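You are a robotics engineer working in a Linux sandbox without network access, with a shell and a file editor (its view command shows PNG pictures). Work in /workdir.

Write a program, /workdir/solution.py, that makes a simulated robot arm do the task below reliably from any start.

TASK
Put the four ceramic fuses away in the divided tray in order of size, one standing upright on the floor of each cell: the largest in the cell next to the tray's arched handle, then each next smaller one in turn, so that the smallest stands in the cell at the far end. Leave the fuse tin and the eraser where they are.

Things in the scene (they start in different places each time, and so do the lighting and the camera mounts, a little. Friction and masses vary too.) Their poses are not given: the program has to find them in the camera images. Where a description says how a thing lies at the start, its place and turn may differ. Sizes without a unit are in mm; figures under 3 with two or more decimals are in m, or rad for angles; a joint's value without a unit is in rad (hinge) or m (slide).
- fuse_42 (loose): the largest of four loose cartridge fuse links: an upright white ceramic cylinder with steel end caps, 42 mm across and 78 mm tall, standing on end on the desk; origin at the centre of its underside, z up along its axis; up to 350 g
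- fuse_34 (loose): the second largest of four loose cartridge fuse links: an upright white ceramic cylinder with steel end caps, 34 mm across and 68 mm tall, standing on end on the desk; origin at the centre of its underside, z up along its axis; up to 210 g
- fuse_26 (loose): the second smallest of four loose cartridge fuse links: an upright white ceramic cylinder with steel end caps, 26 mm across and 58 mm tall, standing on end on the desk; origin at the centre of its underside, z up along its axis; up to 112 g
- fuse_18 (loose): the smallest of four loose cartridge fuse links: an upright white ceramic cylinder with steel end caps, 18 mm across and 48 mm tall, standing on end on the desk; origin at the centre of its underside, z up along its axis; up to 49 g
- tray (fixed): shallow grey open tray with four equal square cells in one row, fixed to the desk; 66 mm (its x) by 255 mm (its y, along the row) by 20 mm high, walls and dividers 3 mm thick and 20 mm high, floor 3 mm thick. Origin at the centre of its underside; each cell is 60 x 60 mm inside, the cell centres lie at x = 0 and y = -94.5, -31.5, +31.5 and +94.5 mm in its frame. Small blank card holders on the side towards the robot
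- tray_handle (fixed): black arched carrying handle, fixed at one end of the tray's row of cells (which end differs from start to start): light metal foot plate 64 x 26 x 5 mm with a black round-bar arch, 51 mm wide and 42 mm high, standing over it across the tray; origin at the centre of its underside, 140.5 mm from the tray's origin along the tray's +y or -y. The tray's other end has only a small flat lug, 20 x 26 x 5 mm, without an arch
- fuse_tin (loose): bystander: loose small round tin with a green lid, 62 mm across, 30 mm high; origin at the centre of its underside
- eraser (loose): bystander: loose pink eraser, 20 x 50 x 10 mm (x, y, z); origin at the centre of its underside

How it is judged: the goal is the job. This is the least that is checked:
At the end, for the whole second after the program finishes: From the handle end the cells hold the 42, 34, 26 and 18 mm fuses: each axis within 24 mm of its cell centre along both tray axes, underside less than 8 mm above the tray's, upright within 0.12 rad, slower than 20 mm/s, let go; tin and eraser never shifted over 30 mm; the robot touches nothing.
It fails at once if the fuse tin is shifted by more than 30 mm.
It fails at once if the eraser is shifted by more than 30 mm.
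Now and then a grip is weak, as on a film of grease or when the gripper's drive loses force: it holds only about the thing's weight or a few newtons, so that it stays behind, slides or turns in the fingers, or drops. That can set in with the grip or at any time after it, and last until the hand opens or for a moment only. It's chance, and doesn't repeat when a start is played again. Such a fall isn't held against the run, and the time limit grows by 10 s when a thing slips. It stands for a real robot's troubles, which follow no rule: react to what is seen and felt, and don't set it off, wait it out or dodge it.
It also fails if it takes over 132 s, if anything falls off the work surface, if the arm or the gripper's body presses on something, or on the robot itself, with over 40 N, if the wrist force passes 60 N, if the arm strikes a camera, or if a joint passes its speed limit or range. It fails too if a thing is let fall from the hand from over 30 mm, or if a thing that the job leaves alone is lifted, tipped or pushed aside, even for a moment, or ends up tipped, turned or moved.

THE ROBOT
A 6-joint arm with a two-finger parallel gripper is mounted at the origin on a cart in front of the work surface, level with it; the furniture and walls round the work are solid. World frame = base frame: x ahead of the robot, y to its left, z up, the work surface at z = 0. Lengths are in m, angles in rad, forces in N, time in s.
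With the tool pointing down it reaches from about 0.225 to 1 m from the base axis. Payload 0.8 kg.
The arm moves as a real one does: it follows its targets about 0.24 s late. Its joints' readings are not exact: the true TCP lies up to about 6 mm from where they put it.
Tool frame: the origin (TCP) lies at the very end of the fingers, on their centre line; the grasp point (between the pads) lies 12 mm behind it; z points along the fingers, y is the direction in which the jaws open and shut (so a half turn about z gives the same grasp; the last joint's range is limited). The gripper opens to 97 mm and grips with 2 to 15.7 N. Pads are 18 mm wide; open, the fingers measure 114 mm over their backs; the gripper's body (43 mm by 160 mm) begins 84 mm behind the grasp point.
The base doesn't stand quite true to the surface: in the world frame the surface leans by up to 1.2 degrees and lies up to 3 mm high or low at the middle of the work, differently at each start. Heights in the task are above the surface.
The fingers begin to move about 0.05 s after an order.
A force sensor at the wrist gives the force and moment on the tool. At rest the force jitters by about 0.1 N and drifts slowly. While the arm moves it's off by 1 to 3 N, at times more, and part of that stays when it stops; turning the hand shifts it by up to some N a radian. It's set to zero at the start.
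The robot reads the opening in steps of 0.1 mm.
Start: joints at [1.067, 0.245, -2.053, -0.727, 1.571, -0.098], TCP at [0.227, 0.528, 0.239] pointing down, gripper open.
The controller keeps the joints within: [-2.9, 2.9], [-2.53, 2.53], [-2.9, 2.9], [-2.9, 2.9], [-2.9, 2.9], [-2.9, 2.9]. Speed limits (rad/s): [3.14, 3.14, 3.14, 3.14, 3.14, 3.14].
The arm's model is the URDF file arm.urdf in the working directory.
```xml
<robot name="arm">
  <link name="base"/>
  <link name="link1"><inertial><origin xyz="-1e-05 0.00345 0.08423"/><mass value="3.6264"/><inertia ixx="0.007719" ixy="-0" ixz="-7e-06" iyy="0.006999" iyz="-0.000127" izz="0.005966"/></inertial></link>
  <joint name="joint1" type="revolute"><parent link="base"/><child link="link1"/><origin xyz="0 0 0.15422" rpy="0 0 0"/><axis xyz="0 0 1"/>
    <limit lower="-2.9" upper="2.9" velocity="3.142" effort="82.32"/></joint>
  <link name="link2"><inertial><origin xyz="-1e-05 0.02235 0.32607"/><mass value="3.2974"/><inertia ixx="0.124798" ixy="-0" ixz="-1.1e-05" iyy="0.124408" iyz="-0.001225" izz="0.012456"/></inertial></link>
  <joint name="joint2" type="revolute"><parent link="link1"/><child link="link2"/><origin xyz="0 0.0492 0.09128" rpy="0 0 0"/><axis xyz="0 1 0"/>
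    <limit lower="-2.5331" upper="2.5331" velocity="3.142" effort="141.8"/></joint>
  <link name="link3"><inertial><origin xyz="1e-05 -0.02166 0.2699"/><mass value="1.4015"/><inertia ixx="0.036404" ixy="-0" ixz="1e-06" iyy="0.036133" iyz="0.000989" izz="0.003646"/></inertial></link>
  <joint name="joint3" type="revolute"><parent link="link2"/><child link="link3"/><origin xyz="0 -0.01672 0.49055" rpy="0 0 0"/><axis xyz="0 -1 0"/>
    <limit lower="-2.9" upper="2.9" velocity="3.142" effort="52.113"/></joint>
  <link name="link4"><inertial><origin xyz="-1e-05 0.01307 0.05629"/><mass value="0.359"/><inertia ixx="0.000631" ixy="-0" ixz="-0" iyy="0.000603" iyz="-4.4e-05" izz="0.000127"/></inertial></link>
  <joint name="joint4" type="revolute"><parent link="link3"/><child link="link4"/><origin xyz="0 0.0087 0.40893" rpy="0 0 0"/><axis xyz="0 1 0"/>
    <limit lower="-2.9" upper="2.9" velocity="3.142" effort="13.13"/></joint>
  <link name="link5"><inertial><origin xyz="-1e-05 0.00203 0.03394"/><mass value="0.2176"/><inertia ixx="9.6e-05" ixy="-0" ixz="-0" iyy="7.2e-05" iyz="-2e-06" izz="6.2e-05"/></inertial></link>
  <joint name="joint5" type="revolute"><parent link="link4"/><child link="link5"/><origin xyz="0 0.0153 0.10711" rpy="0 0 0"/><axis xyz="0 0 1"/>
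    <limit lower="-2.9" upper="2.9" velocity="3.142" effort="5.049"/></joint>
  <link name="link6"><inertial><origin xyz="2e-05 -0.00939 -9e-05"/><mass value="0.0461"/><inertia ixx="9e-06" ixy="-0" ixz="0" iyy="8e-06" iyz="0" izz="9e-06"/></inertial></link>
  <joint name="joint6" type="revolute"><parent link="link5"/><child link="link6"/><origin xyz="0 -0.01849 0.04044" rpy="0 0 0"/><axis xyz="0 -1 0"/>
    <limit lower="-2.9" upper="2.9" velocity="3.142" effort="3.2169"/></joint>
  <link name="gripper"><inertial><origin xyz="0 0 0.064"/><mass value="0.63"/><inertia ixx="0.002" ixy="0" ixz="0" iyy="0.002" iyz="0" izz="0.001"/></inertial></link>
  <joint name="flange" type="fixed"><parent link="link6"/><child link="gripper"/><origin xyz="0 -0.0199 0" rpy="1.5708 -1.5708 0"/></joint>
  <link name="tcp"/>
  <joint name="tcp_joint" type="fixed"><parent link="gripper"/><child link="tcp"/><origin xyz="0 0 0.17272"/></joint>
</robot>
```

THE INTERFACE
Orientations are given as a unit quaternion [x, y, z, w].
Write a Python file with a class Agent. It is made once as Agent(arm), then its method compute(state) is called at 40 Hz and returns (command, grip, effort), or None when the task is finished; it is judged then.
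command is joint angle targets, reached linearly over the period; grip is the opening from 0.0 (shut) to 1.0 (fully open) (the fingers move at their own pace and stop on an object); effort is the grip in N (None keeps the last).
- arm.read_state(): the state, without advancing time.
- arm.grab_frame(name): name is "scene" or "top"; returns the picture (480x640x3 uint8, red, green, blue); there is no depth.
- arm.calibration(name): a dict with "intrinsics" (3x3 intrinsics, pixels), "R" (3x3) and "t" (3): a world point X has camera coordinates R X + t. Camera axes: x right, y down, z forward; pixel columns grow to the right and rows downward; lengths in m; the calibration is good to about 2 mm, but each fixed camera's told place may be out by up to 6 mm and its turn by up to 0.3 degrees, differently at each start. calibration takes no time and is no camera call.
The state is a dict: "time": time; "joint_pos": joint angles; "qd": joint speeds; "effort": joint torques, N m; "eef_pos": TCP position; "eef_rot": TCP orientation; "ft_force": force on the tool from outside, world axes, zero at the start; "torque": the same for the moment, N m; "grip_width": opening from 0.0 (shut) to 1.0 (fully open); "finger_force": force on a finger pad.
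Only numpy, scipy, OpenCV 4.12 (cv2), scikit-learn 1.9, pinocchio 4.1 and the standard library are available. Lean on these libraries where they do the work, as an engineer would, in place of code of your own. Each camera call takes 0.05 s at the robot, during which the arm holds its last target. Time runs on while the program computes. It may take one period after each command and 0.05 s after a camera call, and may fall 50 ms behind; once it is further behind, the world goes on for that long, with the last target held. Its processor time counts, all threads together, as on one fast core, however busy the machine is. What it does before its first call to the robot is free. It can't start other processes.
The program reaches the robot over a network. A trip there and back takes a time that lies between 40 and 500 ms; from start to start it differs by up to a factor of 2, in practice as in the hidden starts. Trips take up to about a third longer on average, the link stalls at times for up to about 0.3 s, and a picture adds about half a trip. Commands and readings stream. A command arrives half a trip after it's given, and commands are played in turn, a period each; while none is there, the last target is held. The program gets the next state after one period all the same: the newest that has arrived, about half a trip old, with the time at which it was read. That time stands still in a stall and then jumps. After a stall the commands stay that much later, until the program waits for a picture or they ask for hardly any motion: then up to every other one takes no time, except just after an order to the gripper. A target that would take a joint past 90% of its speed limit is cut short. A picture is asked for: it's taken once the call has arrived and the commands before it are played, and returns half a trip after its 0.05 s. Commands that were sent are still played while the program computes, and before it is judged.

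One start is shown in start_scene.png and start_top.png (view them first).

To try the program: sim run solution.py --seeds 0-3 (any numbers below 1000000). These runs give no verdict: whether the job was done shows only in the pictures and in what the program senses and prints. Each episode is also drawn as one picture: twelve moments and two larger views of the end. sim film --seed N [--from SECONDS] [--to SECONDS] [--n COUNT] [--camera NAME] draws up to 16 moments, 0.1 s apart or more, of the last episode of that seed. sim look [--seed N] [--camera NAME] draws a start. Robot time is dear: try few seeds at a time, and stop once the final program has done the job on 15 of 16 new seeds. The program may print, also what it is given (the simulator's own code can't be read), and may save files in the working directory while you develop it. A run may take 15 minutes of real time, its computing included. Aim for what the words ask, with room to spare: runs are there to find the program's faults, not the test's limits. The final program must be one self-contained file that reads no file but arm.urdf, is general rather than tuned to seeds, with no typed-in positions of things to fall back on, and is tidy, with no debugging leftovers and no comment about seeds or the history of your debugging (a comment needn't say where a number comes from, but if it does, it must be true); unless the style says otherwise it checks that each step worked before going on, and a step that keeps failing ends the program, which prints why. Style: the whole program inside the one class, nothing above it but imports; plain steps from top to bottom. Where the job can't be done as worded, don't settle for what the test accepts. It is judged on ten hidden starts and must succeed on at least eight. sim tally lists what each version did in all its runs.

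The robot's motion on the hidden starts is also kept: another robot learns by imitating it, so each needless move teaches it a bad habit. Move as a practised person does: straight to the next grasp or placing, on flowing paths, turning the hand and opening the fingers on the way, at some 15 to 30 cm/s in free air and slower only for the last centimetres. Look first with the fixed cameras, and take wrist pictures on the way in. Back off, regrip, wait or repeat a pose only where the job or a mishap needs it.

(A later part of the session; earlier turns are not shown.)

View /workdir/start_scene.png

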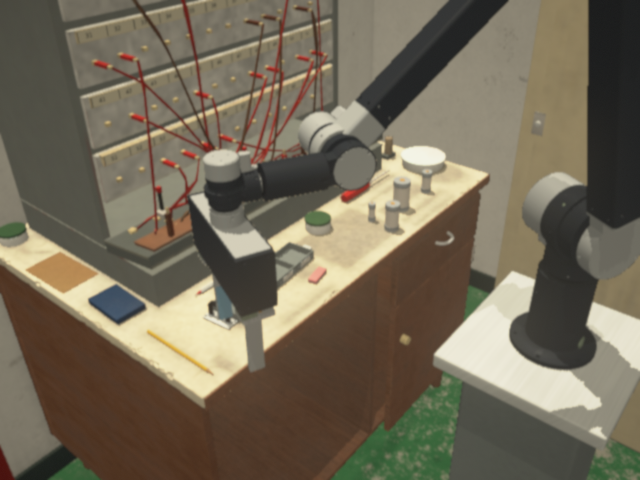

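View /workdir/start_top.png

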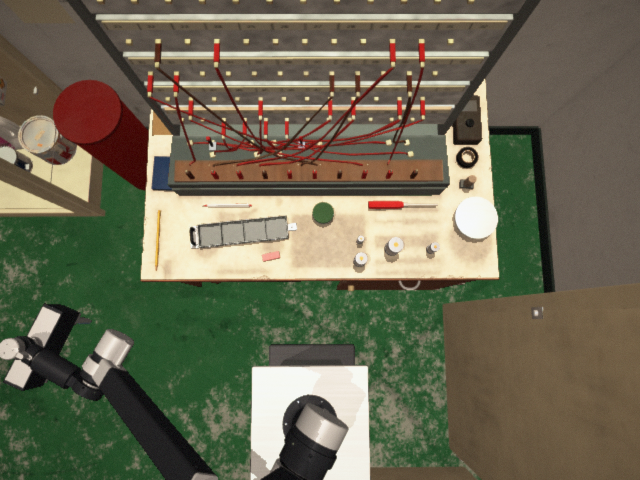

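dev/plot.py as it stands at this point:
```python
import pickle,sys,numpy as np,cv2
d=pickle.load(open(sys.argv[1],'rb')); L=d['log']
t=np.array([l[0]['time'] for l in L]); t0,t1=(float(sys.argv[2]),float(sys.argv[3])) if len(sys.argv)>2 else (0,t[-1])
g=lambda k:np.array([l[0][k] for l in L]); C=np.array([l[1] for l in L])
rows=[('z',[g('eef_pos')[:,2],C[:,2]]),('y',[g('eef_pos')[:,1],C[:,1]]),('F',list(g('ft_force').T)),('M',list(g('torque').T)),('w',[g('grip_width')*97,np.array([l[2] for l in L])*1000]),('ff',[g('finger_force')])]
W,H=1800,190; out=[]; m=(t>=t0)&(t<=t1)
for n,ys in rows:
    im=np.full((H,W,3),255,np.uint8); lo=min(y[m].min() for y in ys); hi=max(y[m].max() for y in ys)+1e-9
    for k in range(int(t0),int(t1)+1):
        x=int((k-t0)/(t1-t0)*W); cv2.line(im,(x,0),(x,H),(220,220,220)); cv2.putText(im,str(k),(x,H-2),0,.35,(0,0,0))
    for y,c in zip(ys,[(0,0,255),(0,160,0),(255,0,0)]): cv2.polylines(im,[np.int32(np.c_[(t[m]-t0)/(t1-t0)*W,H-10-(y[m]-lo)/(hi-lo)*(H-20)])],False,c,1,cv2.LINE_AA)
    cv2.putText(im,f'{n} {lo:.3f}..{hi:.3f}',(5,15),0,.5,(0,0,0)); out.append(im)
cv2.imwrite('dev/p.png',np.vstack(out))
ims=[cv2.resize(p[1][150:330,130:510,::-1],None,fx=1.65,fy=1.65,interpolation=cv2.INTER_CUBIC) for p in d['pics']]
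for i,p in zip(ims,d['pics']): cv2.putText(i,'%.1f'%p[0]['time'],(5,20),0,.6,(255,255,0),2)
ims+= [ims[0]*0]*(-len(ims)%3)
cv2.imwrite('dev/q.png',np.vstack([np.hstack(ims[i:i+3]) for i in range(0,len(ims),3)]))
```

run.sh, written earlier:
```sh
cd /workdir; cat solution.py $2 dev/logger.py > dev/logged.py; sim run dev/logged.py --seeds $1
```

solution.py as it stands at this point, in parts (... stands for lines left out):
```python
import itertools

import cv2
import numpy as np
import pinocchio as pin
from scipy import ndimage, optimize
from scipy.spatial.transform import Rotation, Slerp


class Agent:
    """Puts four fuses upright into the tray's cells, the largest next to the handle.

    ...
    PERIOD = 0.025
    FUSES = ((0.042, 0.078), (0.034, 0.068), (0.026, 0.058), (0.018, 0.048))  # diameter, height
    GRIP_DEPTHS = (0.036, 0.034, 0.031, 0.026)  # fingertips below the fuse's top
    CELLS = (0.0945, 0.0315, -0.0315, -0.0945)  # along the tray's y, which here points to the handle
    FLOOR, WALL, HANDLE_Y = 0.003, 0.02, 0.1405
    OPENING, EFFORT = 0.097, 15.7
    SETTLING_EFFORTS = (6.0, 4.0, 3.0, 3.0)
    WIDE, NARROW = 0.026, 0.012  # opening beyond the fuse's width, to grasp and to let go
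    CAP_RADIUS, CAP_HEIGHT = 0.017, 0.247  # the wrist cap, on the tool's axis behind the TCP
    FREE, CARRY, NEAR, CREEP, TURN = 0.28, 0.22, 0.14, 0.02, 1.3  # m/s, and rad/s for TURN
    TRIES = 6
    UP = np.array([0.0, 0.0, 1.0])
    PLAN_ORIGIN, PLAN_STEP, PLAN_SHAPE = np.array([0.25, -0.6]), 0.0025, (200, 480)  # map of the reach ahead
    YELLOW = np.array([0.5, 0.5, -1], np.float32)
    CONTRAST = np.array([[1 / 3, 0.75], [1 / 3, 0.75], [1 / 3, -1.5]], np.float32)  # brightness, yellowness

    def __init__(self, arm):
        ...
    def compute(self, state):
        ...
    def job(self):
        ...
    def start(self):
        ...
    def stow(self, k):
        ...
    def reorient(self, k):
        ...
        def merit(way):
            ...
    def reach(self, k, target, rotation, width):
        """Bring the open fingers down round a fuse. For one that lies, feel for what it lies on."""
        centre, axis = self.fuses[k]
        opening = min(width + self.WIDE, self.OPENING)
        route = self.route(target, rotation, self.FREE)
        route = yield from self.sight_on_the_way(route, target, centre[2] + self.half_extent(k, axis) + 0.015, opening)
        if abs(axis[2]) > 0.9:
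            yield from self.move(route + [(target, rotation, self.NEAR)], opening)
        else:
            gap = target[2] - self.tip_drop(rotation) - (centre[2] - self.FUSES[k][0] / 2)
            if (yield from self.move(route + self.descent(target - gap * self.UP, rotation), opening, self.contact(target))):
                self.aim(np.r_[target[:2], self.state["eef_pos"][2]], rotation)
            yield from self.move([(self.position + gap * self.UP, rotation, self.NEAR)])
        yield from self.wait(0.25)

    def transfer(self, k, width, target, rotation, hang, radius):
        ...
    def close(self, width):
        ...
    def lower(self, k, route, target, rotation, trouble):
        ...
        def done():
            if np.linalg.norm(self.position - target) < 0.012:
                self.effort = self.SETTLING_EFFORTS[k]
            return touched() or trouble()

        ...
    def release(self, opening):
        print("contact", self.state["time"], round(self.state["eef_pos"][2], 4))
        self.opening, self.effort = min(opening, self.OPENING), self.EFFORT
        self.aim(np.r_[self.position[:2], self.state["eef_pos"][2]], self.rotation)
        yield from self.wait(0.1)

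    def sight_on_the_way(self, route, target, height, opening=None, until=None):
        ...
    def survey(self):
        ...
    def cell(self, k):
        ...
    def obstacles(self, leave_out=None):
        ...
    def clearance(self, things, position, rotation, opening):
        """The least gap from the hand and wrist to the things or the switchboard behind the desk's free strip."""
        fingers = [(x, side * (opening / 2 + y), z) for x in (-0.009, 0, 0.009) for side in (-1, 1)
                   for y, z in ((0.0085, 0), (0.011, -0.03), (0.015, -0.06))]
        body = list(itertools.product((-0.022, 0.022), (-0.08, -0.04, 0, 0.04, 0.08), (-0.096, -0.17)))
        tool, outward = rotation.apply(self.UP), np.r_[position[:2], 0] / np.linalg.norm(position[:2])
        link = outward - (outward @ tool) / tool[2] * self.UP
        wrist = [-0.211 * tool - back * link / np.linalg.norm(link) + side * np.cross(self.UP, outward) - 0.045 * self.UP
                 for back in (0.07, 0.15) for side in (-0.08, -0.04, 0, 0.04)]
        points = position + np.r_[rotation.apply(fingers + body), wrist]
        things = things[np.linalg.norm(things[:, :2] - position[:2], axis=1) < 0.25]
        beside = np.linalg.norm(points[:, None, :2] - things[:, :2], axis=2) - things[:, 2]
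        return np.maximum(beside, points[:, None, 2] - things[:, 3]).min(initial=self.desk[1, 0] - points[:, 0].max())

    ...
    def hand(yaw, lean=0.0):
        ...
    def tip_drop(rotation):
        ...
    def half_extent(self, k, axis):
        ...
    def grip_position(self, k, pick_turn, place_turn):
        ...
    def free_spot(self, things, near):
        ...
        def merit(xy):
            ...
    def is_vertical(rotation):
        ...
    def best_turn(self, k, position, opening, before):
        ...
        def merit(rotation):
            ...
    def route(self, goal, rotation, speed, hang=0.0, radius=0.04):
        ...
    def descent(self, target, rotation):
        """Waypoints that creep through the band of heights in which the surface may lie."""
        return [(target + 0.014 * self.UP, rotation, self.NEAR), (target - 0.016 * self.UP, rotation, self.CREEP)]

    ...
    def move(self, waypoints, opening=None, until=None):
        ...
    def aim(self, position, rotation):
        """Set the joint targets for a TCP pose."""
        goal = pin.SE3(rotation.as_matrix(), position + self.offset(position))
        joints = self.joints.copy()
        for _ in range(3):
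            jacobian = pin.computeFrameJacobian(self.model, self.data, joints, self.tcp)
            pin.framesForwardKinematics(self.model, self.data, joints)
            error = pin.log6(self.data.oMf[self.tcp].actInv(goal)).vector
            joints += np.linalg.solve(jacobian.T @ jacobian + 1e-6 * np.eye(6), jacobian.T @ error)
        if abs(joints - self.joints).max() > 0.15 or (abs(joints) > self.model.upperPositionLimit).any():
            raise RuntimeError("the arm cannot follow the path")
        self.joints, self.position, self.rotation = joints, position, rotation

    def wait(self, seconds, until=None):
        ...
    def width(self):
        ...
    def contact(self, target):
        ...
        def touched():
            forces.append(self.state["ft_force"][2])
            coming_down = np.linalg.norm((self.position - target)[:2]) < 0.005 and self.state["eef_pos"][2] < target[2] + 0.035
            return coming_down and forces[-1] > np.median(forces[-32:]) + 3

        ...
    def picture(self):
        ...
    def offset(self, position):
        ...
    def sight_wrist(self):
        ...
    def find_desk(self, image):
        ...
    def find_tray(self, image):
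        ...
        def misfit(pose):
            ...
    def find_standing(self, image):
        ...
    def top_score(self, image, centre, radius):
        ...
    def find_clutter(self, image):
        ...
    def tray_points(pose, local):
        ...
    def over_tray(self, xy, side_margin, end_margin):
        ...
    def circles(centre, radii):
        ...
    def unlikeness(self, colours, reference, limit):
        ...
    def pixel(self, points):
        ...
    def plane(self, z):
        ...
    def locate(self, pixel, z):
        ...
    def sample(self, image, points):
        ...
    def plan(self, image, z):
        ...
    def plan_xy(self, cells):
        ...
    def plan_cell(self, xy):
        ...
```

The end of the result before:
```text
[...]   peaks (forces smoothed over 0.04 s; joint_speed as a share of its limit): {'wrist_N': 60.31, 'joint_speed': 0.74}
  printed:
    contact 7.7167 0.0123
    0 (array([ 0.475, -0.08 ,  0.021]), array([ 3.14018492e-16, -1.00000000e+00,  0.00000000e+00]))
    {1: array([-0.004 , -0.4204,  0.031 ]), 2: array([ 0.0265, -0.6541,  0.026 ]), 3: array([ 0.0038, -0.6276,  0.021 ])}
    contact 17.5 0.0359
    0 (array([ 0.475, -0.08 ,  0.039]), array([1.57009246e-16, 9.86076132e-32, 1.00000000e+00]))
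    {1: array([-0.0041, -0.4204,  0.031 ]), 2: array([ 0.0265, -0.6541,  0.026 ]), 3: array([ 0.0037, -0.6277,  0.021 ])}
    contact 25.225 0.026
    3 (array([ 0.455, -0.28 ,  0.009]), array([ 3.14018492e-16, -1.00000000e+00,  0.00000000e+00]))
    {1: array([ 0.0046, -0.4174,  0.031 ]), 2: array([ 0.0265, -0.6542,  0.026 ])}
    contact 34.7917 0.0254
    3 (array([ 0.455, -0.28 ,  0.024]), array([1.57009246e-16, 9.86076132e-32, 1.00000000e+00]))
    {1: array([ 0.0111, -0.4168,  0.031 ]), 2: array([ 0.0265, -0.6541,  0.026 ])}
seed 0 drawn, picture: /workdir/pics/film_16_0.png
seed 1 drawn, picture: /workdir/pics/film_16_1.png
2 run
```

```bash
cd /workdir; python - <<'E'
import pickle,cv2,numpy as np
d=pickle.load(open('dev/log_21596.pkl','rb')); o=[]
P=d['pics']
for i,(s,im) in enumerate(P):
    if 'scene' in s:
        o.append(np.hstack([cv2.resize(P[i-1][1][200:280,300:480,::-1],None,fx=5,fy=5,interpolation=cv2.INTER_CUBIC),cv2.resize(im[160:260,310:460,::-1],None,fx=4,fy=4,interpolation=cv2.INTER_CUBIC)]))
cv2.imwrite('dev/z.png',np.vstack([o[i] for i in (0,1,2,3,5)]))
E
python dev/plot.py dev/log_21596.pkl; sim film --seed 1 --from 22 --to 40 --n 16
```

View /workdir/dev/z.png

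View /workdir/dev/p.png

```text
picture: /workdir/pics/part_0_1.png
```

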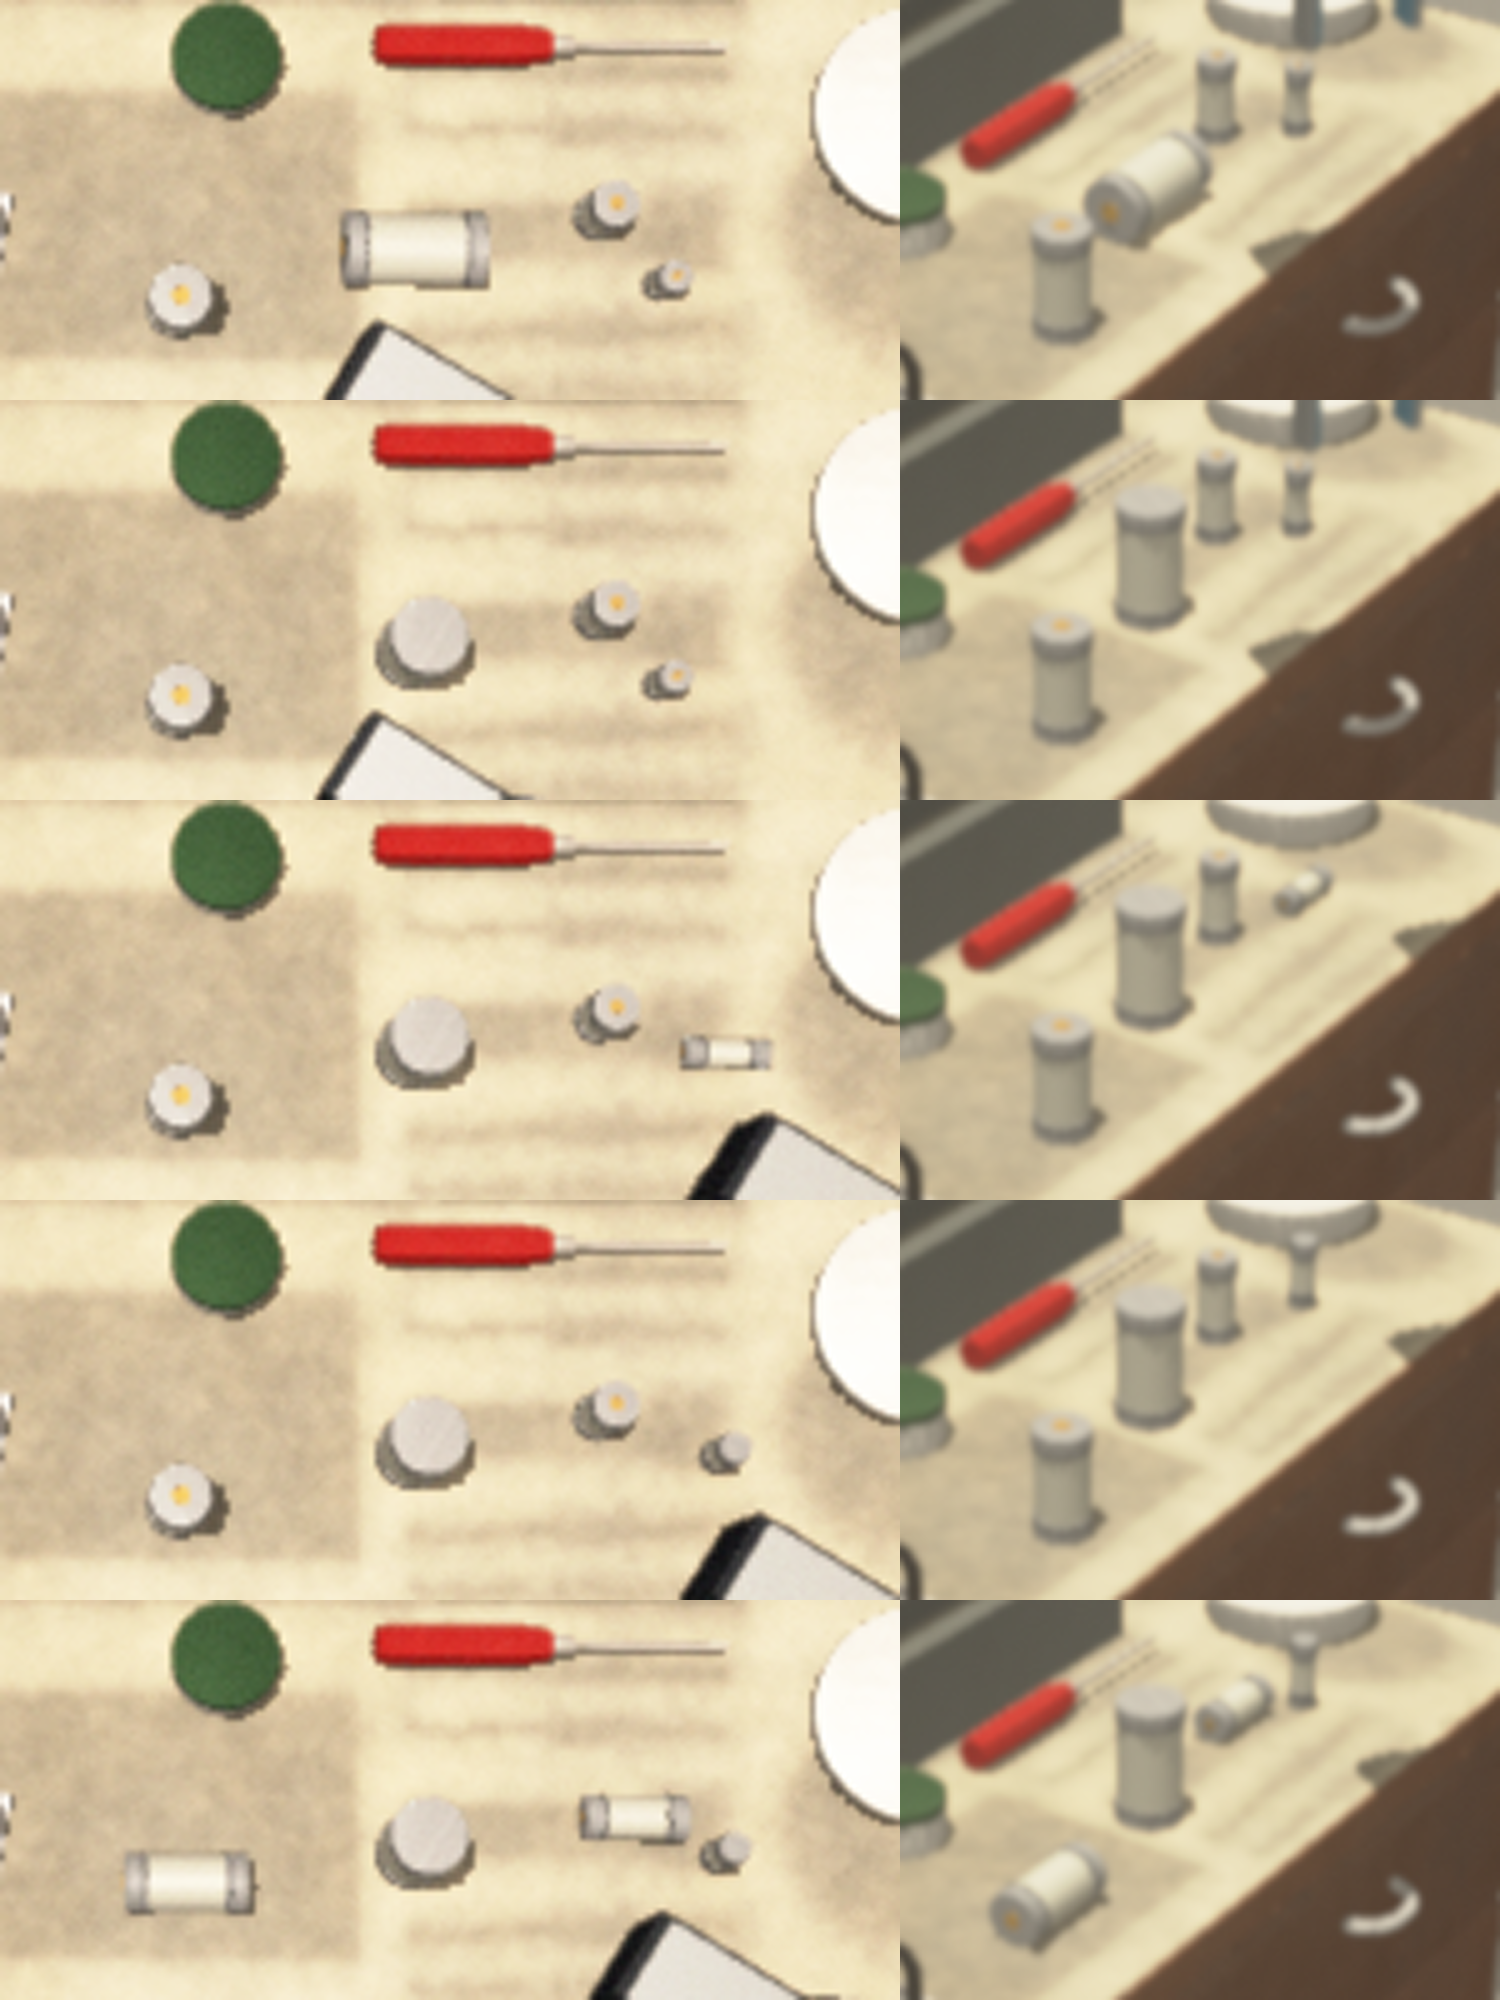

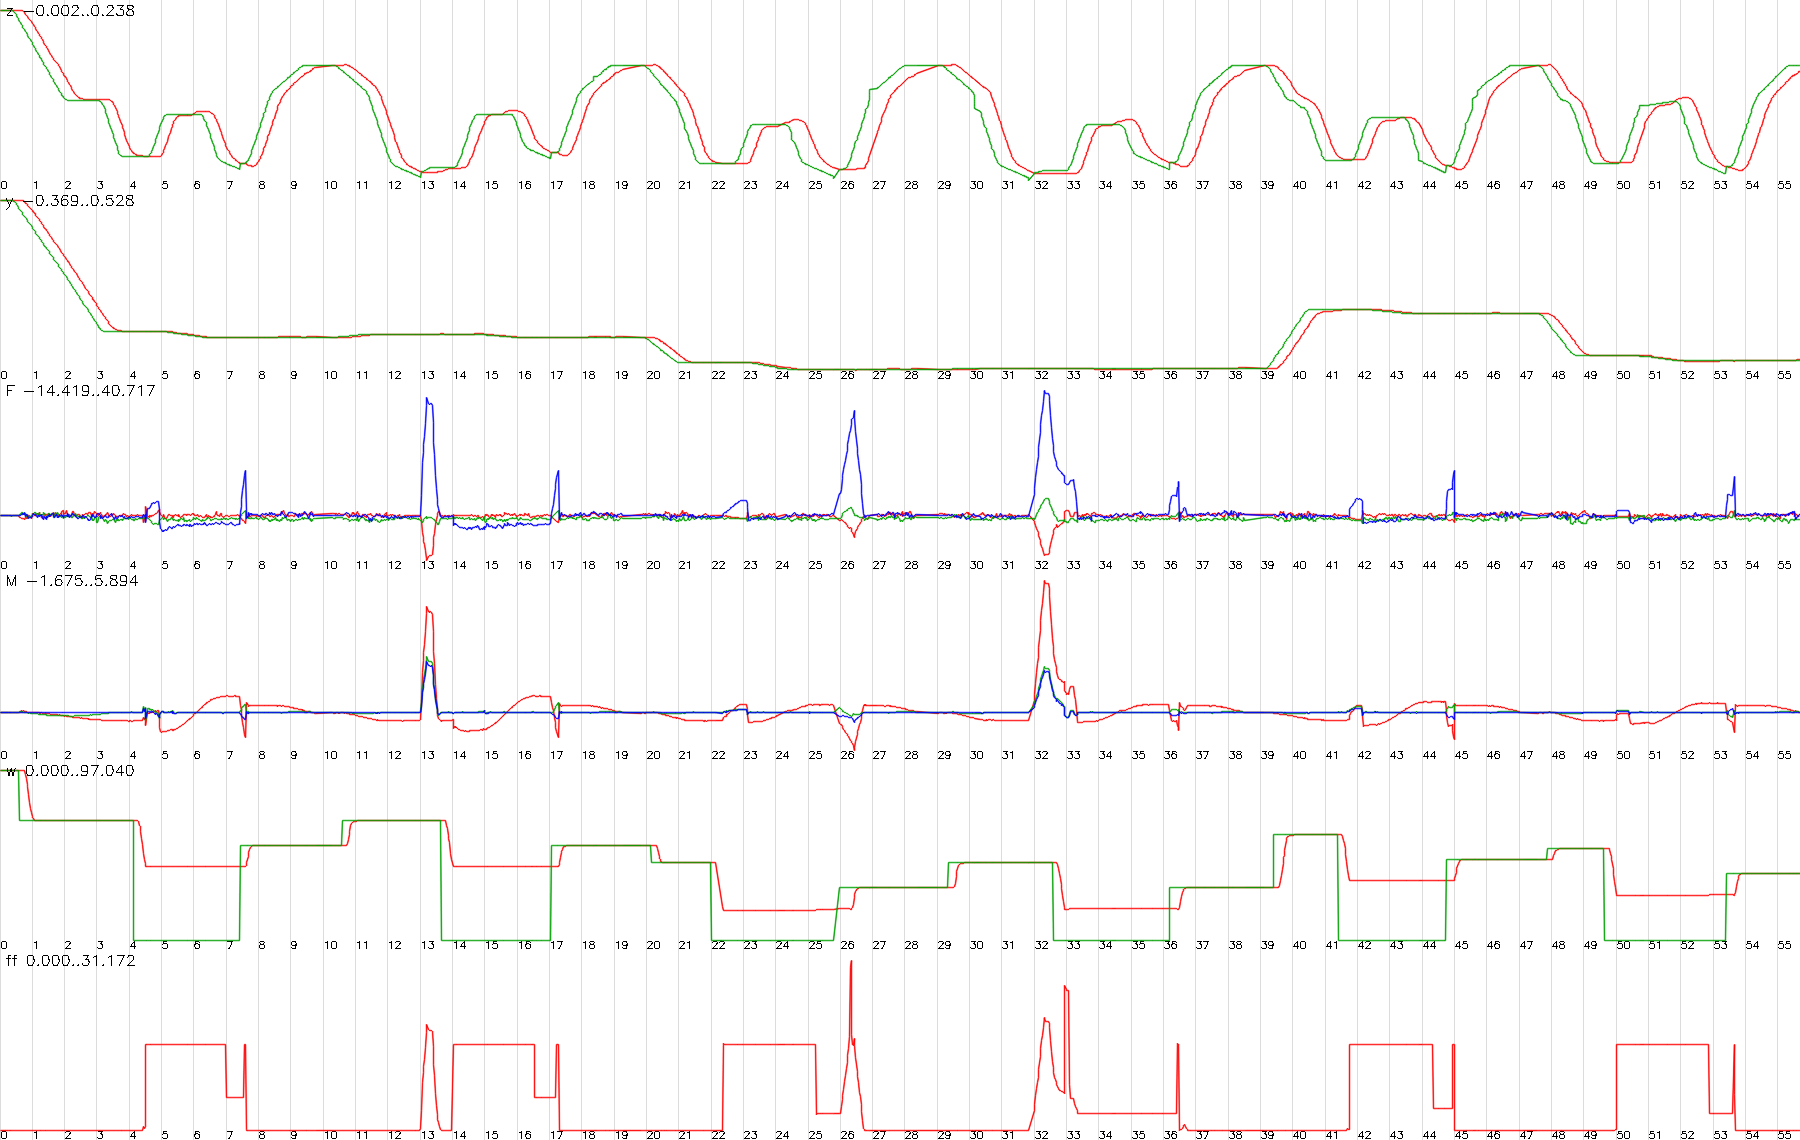

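View /workdir/pics/part_0_1.png

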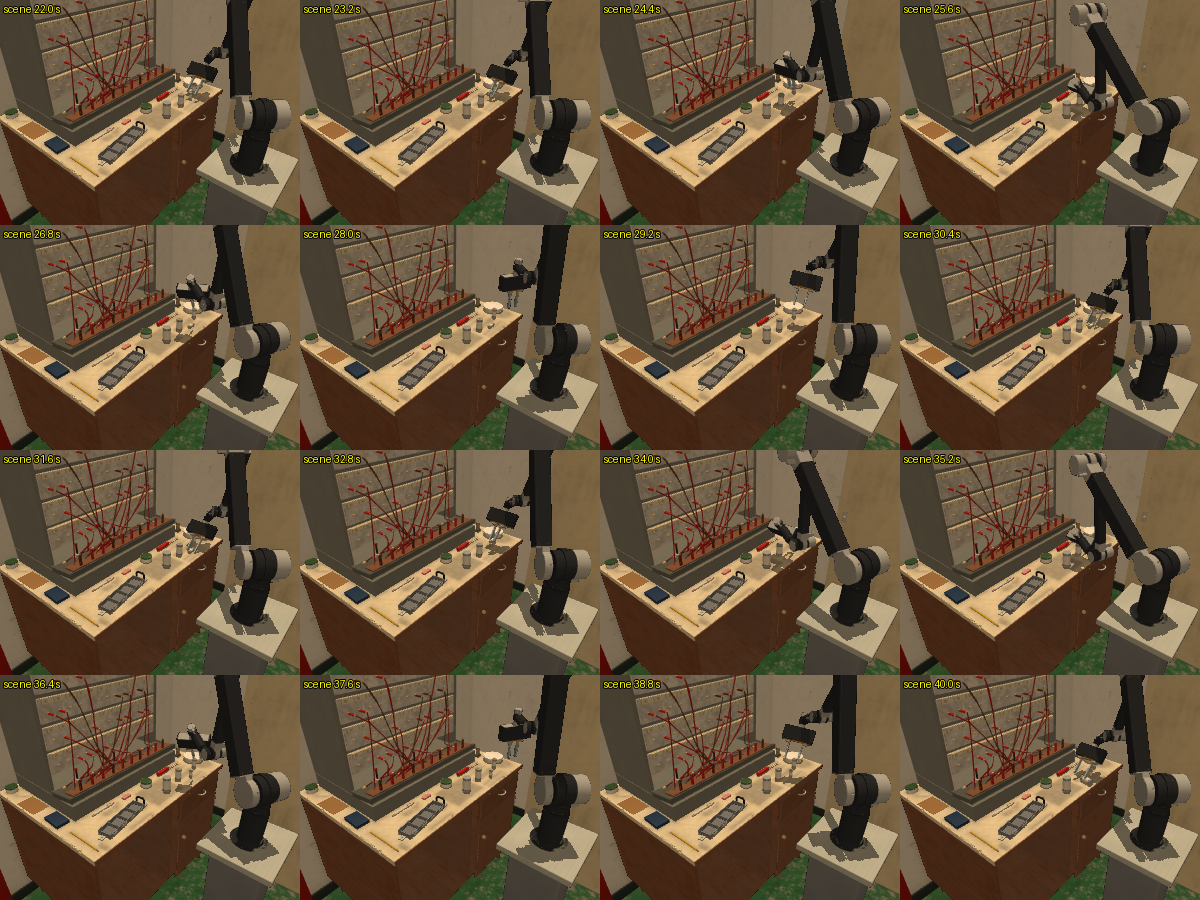

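```bash
cd /workdir; python - <<'E'
s=open('solution.py').read()
def rep(a,b,n=1):
    global s
    assert a in s,a
    s=s.replace(a,b) if n==0 else s.replace(a,b,n)
i=s.index('        fingers = [(x, side * (opening'); j=s.index('        tool, outward =')
s=s[:i]+'''        fingers = [(x * (0.009 + z / 20), side * (opening / 2 + 0.0085 + z / 12), -z)
                   for x in (-1, 0, 1) for side in (-1, 1) for z in np.linspace(0, 0.09, 7)]
        body = list(itertools.product((-0.022, 0.022), np.linspace(-0.08, 0.08, 11), np.linspace(-0.09, -0.17, 5)))
'''+s[j:]
rep('''        things = things[np.linalg.norm(things[:, :2] - position[:2], axis=1) < 0.25]
        beside = np.linalg.norm(points[:, None, :2] - things[:, :2], axis=2) - things[:, 2]
''','''        things = things[np.linalg.norm(things[:, :2] - position[:2], axis=1) < 3 * things[:, 3] + 0.06]
        beside = spatial.distance.cdist(points[:, :2], things[:, :2]) - things[:, 2]
''')
rep("ndimage, optimize","ndimage, optimize, spatial")
rep('''        self.opening, self.effort = min(opening, self.OPENING), self.EFFORT
''','''        self.opening = min(opening, self.OPENING)
''')
rep('''        opening = min(width + self.WIDE, self.OPENING)
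        route''','''        opening, self.effort = min(width + self.WIDE, self.OPENING), self.EFFORT
        route''')
rep("if np.linalg.norm(self.position - target) < 0.012:","if self.sinking and np.linalg.norm(self.position - target) < 0.013:")
rep('''            coming_down = np.linalg.norm((self.position - target)[:2]) < 0.005 and self.state["eef_pos"][2] < target[2] + 0.035
            return coming_down and''','''            near = np.linalg.norm((self.position - target)[:2]) < 0.005 and self.state["eef_pos"][2] < target[2] + 0.035
            return self.sinking and near and''')
rep("        self.joints, self.position, self.rotation = joints","        self.sinking = position[2] <= self.position[2]\n        self.joints, self.position, self.rotation = joints")
rep('''        return [(target + 0.014 * self.UP, rotation, self.NEAR), (target - 0.016 * self.UP, rotation, self.CREEP)]''',
'''        speed = self.FEEL if target[2] < 0.02 or not self.is_vertical(rotation) else self.CREEP
        return [(target + 0.014 * self.UP, rotation, self.NEAR), (target - 0.016 * self.UP, rotation, speed)]''')
rep('the surface may lie."""','the surface may lie, slowest if the fingertips may meet it."""')
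rep("FREE, CARRY, NEAR, CREEP, TURN = 0.28, 0.22, 0.14, 0.02, 1.3  # m/s, and rad/s for TURN","FREE, CARRY, NEAR, CREEP, FEEL = 0.28, 0.22, 0.14, 0.022, 0.008  # m/s\n    TURN = 1.3  # rad/s")
rep('''            yield from self.move([(self.position + gap * self.UP, rotation, self.NEAR)])
''','''            yield from self.move([(self.position + gap * self.UP, rotation, self.NEAR)])
            yield from self.wait(0.3)
''')
rep("""        print("contact", self.state["time"], round(self.state["eef_pos"][2], 4))\n""","")
open('solution.py','w').write(s)
E
cat > dev/exp2.py <<'E'

_A0 = Agent
class Agent(_A0):
    def look(s):
        try: yield from s.survey()
        except RuntimeError: pass
        if hasattr(s,'_pics'): s._pics.append((dict(s.state,scene=1),s.arm.grab_frame('scene')))
    def job(s):
        s.start()
        rng=np.random.default_rng(int(s.tray[0]*1e5))
        for k in (3,2,1,0):
            if k not in s.fuses: continue
            (diameter, height), depth = s.FUSES[k], s.GRIP_DEPTHS[k]
            pick = s.fuses[k][0] + (height / 2 - depth) * s.UP
            place = s.cell(k) + (height - depth) * s.UP
            r = s.best_turn(k, pick, diameter + s.WIDE, s.rotation)
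            yield from s.reach(k, pick, r, diameter)
            del s.fuses[k]
            yield from s.close(diameter)
            route=s.route(place, r, s.CARRY, height-depth, diameter/2)
            y=pick[1]+(place[1]-pick[1])*rng.uniform(.2,1)
            yield from s.move(route,until=lambda: setattr(s,'opening',diameter+.004 if s.position[1]>y else 0) or s.width()>diameter+.003)
            print('dropped',k,s.state['eef_pos'].round(3))
            yield from s.look()
E
OMP_NUM_THREADS=1 python dev/fake.py 0-2;bash dev/run.sh 8 dev/exp2.py
```

```text
0 36.525 0.68 -1.1 0.6 [0.103 0.103 0.45 ] [0.058 0.066 0.033 0.074] [57. 60. 58. 55.] 0.22
1 39.025 0.96 -1.0 1.0 [0.082 0.099 0.425] [0.037 0.031 0.02  0.082] [56. 55. 55. 48.] 0.22
2 37.725 0.72 -1.5 0.7 [0.112 0.117 0.354] [0.016 0.044 0.018 0.056] [52. 54. 53. 49.] 0.22
seed 8: ran (31.33 s, 0.13 s of it while the program computed)
  peaks (forces smoothed over 0.04 s; joint_speed as a share of its limit): {'wrist_N': 6.44, 'joint_speed': 0.37}
  printed:
    cap [ 0.471 -0.38   0.315] [-2. -6.  0.] 18.0 [-0. -0. -0.] [-0.01  0.08  0.03 -0.05 -0.   -0.01]
    cap [ 0.474 -0.378  0.27 ] [-2.  -6.5  0. ] 18.0 [-2. -6. -0.] [ 0.    0.01 -0.01 -0.   -0.    0.  ]
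    dropped 3 [0.477 0.016 0.099]
    {0: array([ 0.0363, -0.4929,  0.036 ]), 1: array([ 0.069 , -0.3178,  0.031 ]), 2: array([ 0.0052, -0.4826,  0.026 ])}
    cap [ 0.459 -0.319  0.275] [-2.5 -5.5  0. ] 15.0 [-2.  -6.3 -0. ] [-0.01  0.01  0.01  0.01  0.09 -0.  ]
    dropped 2 [ 0.46  -0.133  0.127]
    {0: array([ 0.0363, -0.4929,  0.036 ]), 1: array([ 0.069 , -0.3178,  0.031 ])}
    cap [ 0.518 -0.094  0.282] [ 0. -6.  0.] 19.0 [-2.6 -5.4 -0. ] [ 0.01  0.01  0.   -0.01 -0.    0.  ]
    dropped 1 [0.474 0.108 0.086]
    {0: array([ 0.0362, -0.4929,  0.036 ]), 1: array([ 0.022 , -0.1788,  0.031 ])}
    cap [ 0.479 -0.205  0.29 ] [-1.5 -5.5  0. ] 17.0 [-1.1 -5.9 -0. ] [-0.01  0.    0.   -0.    0.    0.  ]
    dropped 0 [0.525 0.02  0.099]
    {1: array([ 0.0219, -0.1788,  0.031 ])}
    saved /workdir/dev/log_94376.pkl
seed 8 drawn, picture: /workdir/pics/film_17_8.png
1 run
```

```bash
cd /workdir; mkdir -p dev/drops; mv dev/log_94376.pkl dev/drops/; mv dev/log_21596.pkl dev/drops/; mkdir -p dev/old; mv dev/log_* dev/old/; for s in 11 4 23 1; do bash dev/run.sh $s dev/exp2.py | grep -v cap; done; mv dev/log_* dev/drops/
python - <<'E'
import pickle,cv2,numpy as np,glob
o=[]
for f in sorted(glob.glob('dev/drops/*')):
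  P=pickle.load(open(f,'rb'))['pics']
  for i,(s,im) in enumerate(P):
    if 'scene' in s: last=(P[i-1][1],im)
  o.append(np.hstack([cv2.resize(last[0][185:290,150:500,::-1],None,fx=3.6,fy=3.6,interpolation=cv2.INTER_CUBIC),cv2.resize(last[1][150:339,170:480,::-1],None,fx=2,fy=2,interpolation=cv2.INTER_CUBIC)]))
cv2.imwrite('dev/z.png',np.vstack(o))
E
```

View /workdir/dev/z.png

```text
seed 11: ran (29.73 s, 0.08 s of it while the program computed)
  peaks (forces smoothed over 0.04 s; joint_speed as a share of its limit): {'wrist_N': 6.78, 'joint_speed': 0.25}
  printed:
    dropped 3 [ 0.449 -0.047  0.075]
    {0: array([ 0.0409, -0.5399,  0.036 ]), 1: array([ 0.0313, -0.3023,  0.031 ]), 2: array([ 0.0551, -0.3207,  0.026 ]), 3: array([ 0.031 , -0.5319,  0.021 ])}
    dropped 2 [ 0.497 -0.113  0.125]
    {0: array([ 0.0409, -0.5399,  0.036 ]), 1: array([ 0.0372, -0.3112,  0.031 ]), 3: array([ 0.031 , -0.5319,  0.021 ])}
    dropped 1 [0.469 0.124 0.087]
    {0: array([ 0.0409, -0.5399,  0.036 ]), 3: array([ 0.031 , -0.5319,  0.021 ])}
    dropped 0 [ 0.492 -0.008  0.099]
    {0: array([ 0.0406, -0.5379,  0.036 ]), 3: array([ 0.031 , -0.5319,  0.021 ])}
    saved /workdir/dev/log_61175.pkl
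seed 11 drawn, picture: /workdir/pics/film_18_11.png
1 run
seed 4: ran (31.38 s, 0.15 s of it while the program computed)
  peaks (forces smoothed over 0.04 s; joint_speed as a share of its limit): {'wrist_N': 5.47, 'joint_speed': 0.22}
  printed:
    dropped 3 [0.476 0.139 0.091]
    {0: array([ 0.0617, -0.2622,  0.036 ]), 1: array([ 0.0262, -0.5091,  0.031 ]), 2: array([-0.0448, -0.6012,  0.026 ])}
    dropped 2 [ 0.456 -0.09   0.079]
    {0: array([ 0.0618, -0.2622,  0.036 ]), 1: array([ 0.0262, -0.5091,  0.031 ])}
    dropped 1 [0.47  0.061 0.102]
    {0: array([ 0.0617, -0.2622,  0.036 ])}
    dropped 0 [0.488 0.063 0.117]
    {}
    saved /workdir/dev/log_58230.pkl
seed 4 drawn, picture: /workdir/pics/film_19_4.png
1 run
seed 23: ran (31.82 s, 0.12 s of it while the program computed)
  peaks (forces smoothed over 0.04 s; joint_speed as a share of its limit): {'wrist_N': 6.23, 'joint_speed': 0.47}
  printed:
    dropped 3 [0.477 0.198 0.077]
    {0: array([ 0.0583, -0.4035,  0.036 ]), 1: array([-0.0189, -0.5331,  0.031 ]), 2: array([ 0.0222, -0.3436,  0.026 ]), 3: array([-0.0297, -0.034 ,  0.021 ])}
    dropped 2 [0.517 0.138 0.09 ]
    {0: array([ 0.0582, -0.4036,  0.036 ]), 1: array([-0.0188, -0.533 ,  0.031 ]), 2: array([-0.0234,  0.0267,  0.026 ])}
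    dropped 1 [ 0.473 -0.032  0.097]
    {0: array([ 0.0583, -0.4036,  0.036 ]), 1: array([-0.0012, -0.185 ,  0.031 ]), 2: array([-0.0231,  0.0267,  0.026 ])}
    dropped 0 [ 0.518 -0.109  0.128]
    {2: array([-0.0232,  0.0265,  0.026 ])}
    saved /workdir/dev/log_81348.pkl
seed 23 drawn, picture: /workdir/pics/film_20_23.png
1 run
seed 1: ran (30.03 s, 0.09 s of it while the program computed)
  peaks (forces smoothed over 0.04 s; joint_speed as a share of its limit): {'wrist_N': 9.05, 'joint_speed': 0.24}
  printed:
    dropped 3 [ 0.452 -0.095  0.105]
    {0: array([ 0.0142, -0.2655,  0.036 ]), 1: array([-0.004 , -0.4204,  0.031 ]), 2: array([ 0.0265, -0.6541,  0.026 ])}
    dropped 2 [0.469 0.081 0.108]
    {0: array([ 0.0142, -0.2655,  0.036 ]), 1: array([-0.0041, -0.4204,  0.031 ])}
    dropped 1 [0.47  0.031 0.098]
    {0: array([ 0.0143, -0.2656,  0.036 ])}
    dropped 0 [0.495 0.08  0.117]
    {}
    saved /workdir/dev/log_86544.pkl
seed 1 drawn, picture: /workdir/pics/film_21_1.png
1 run
```

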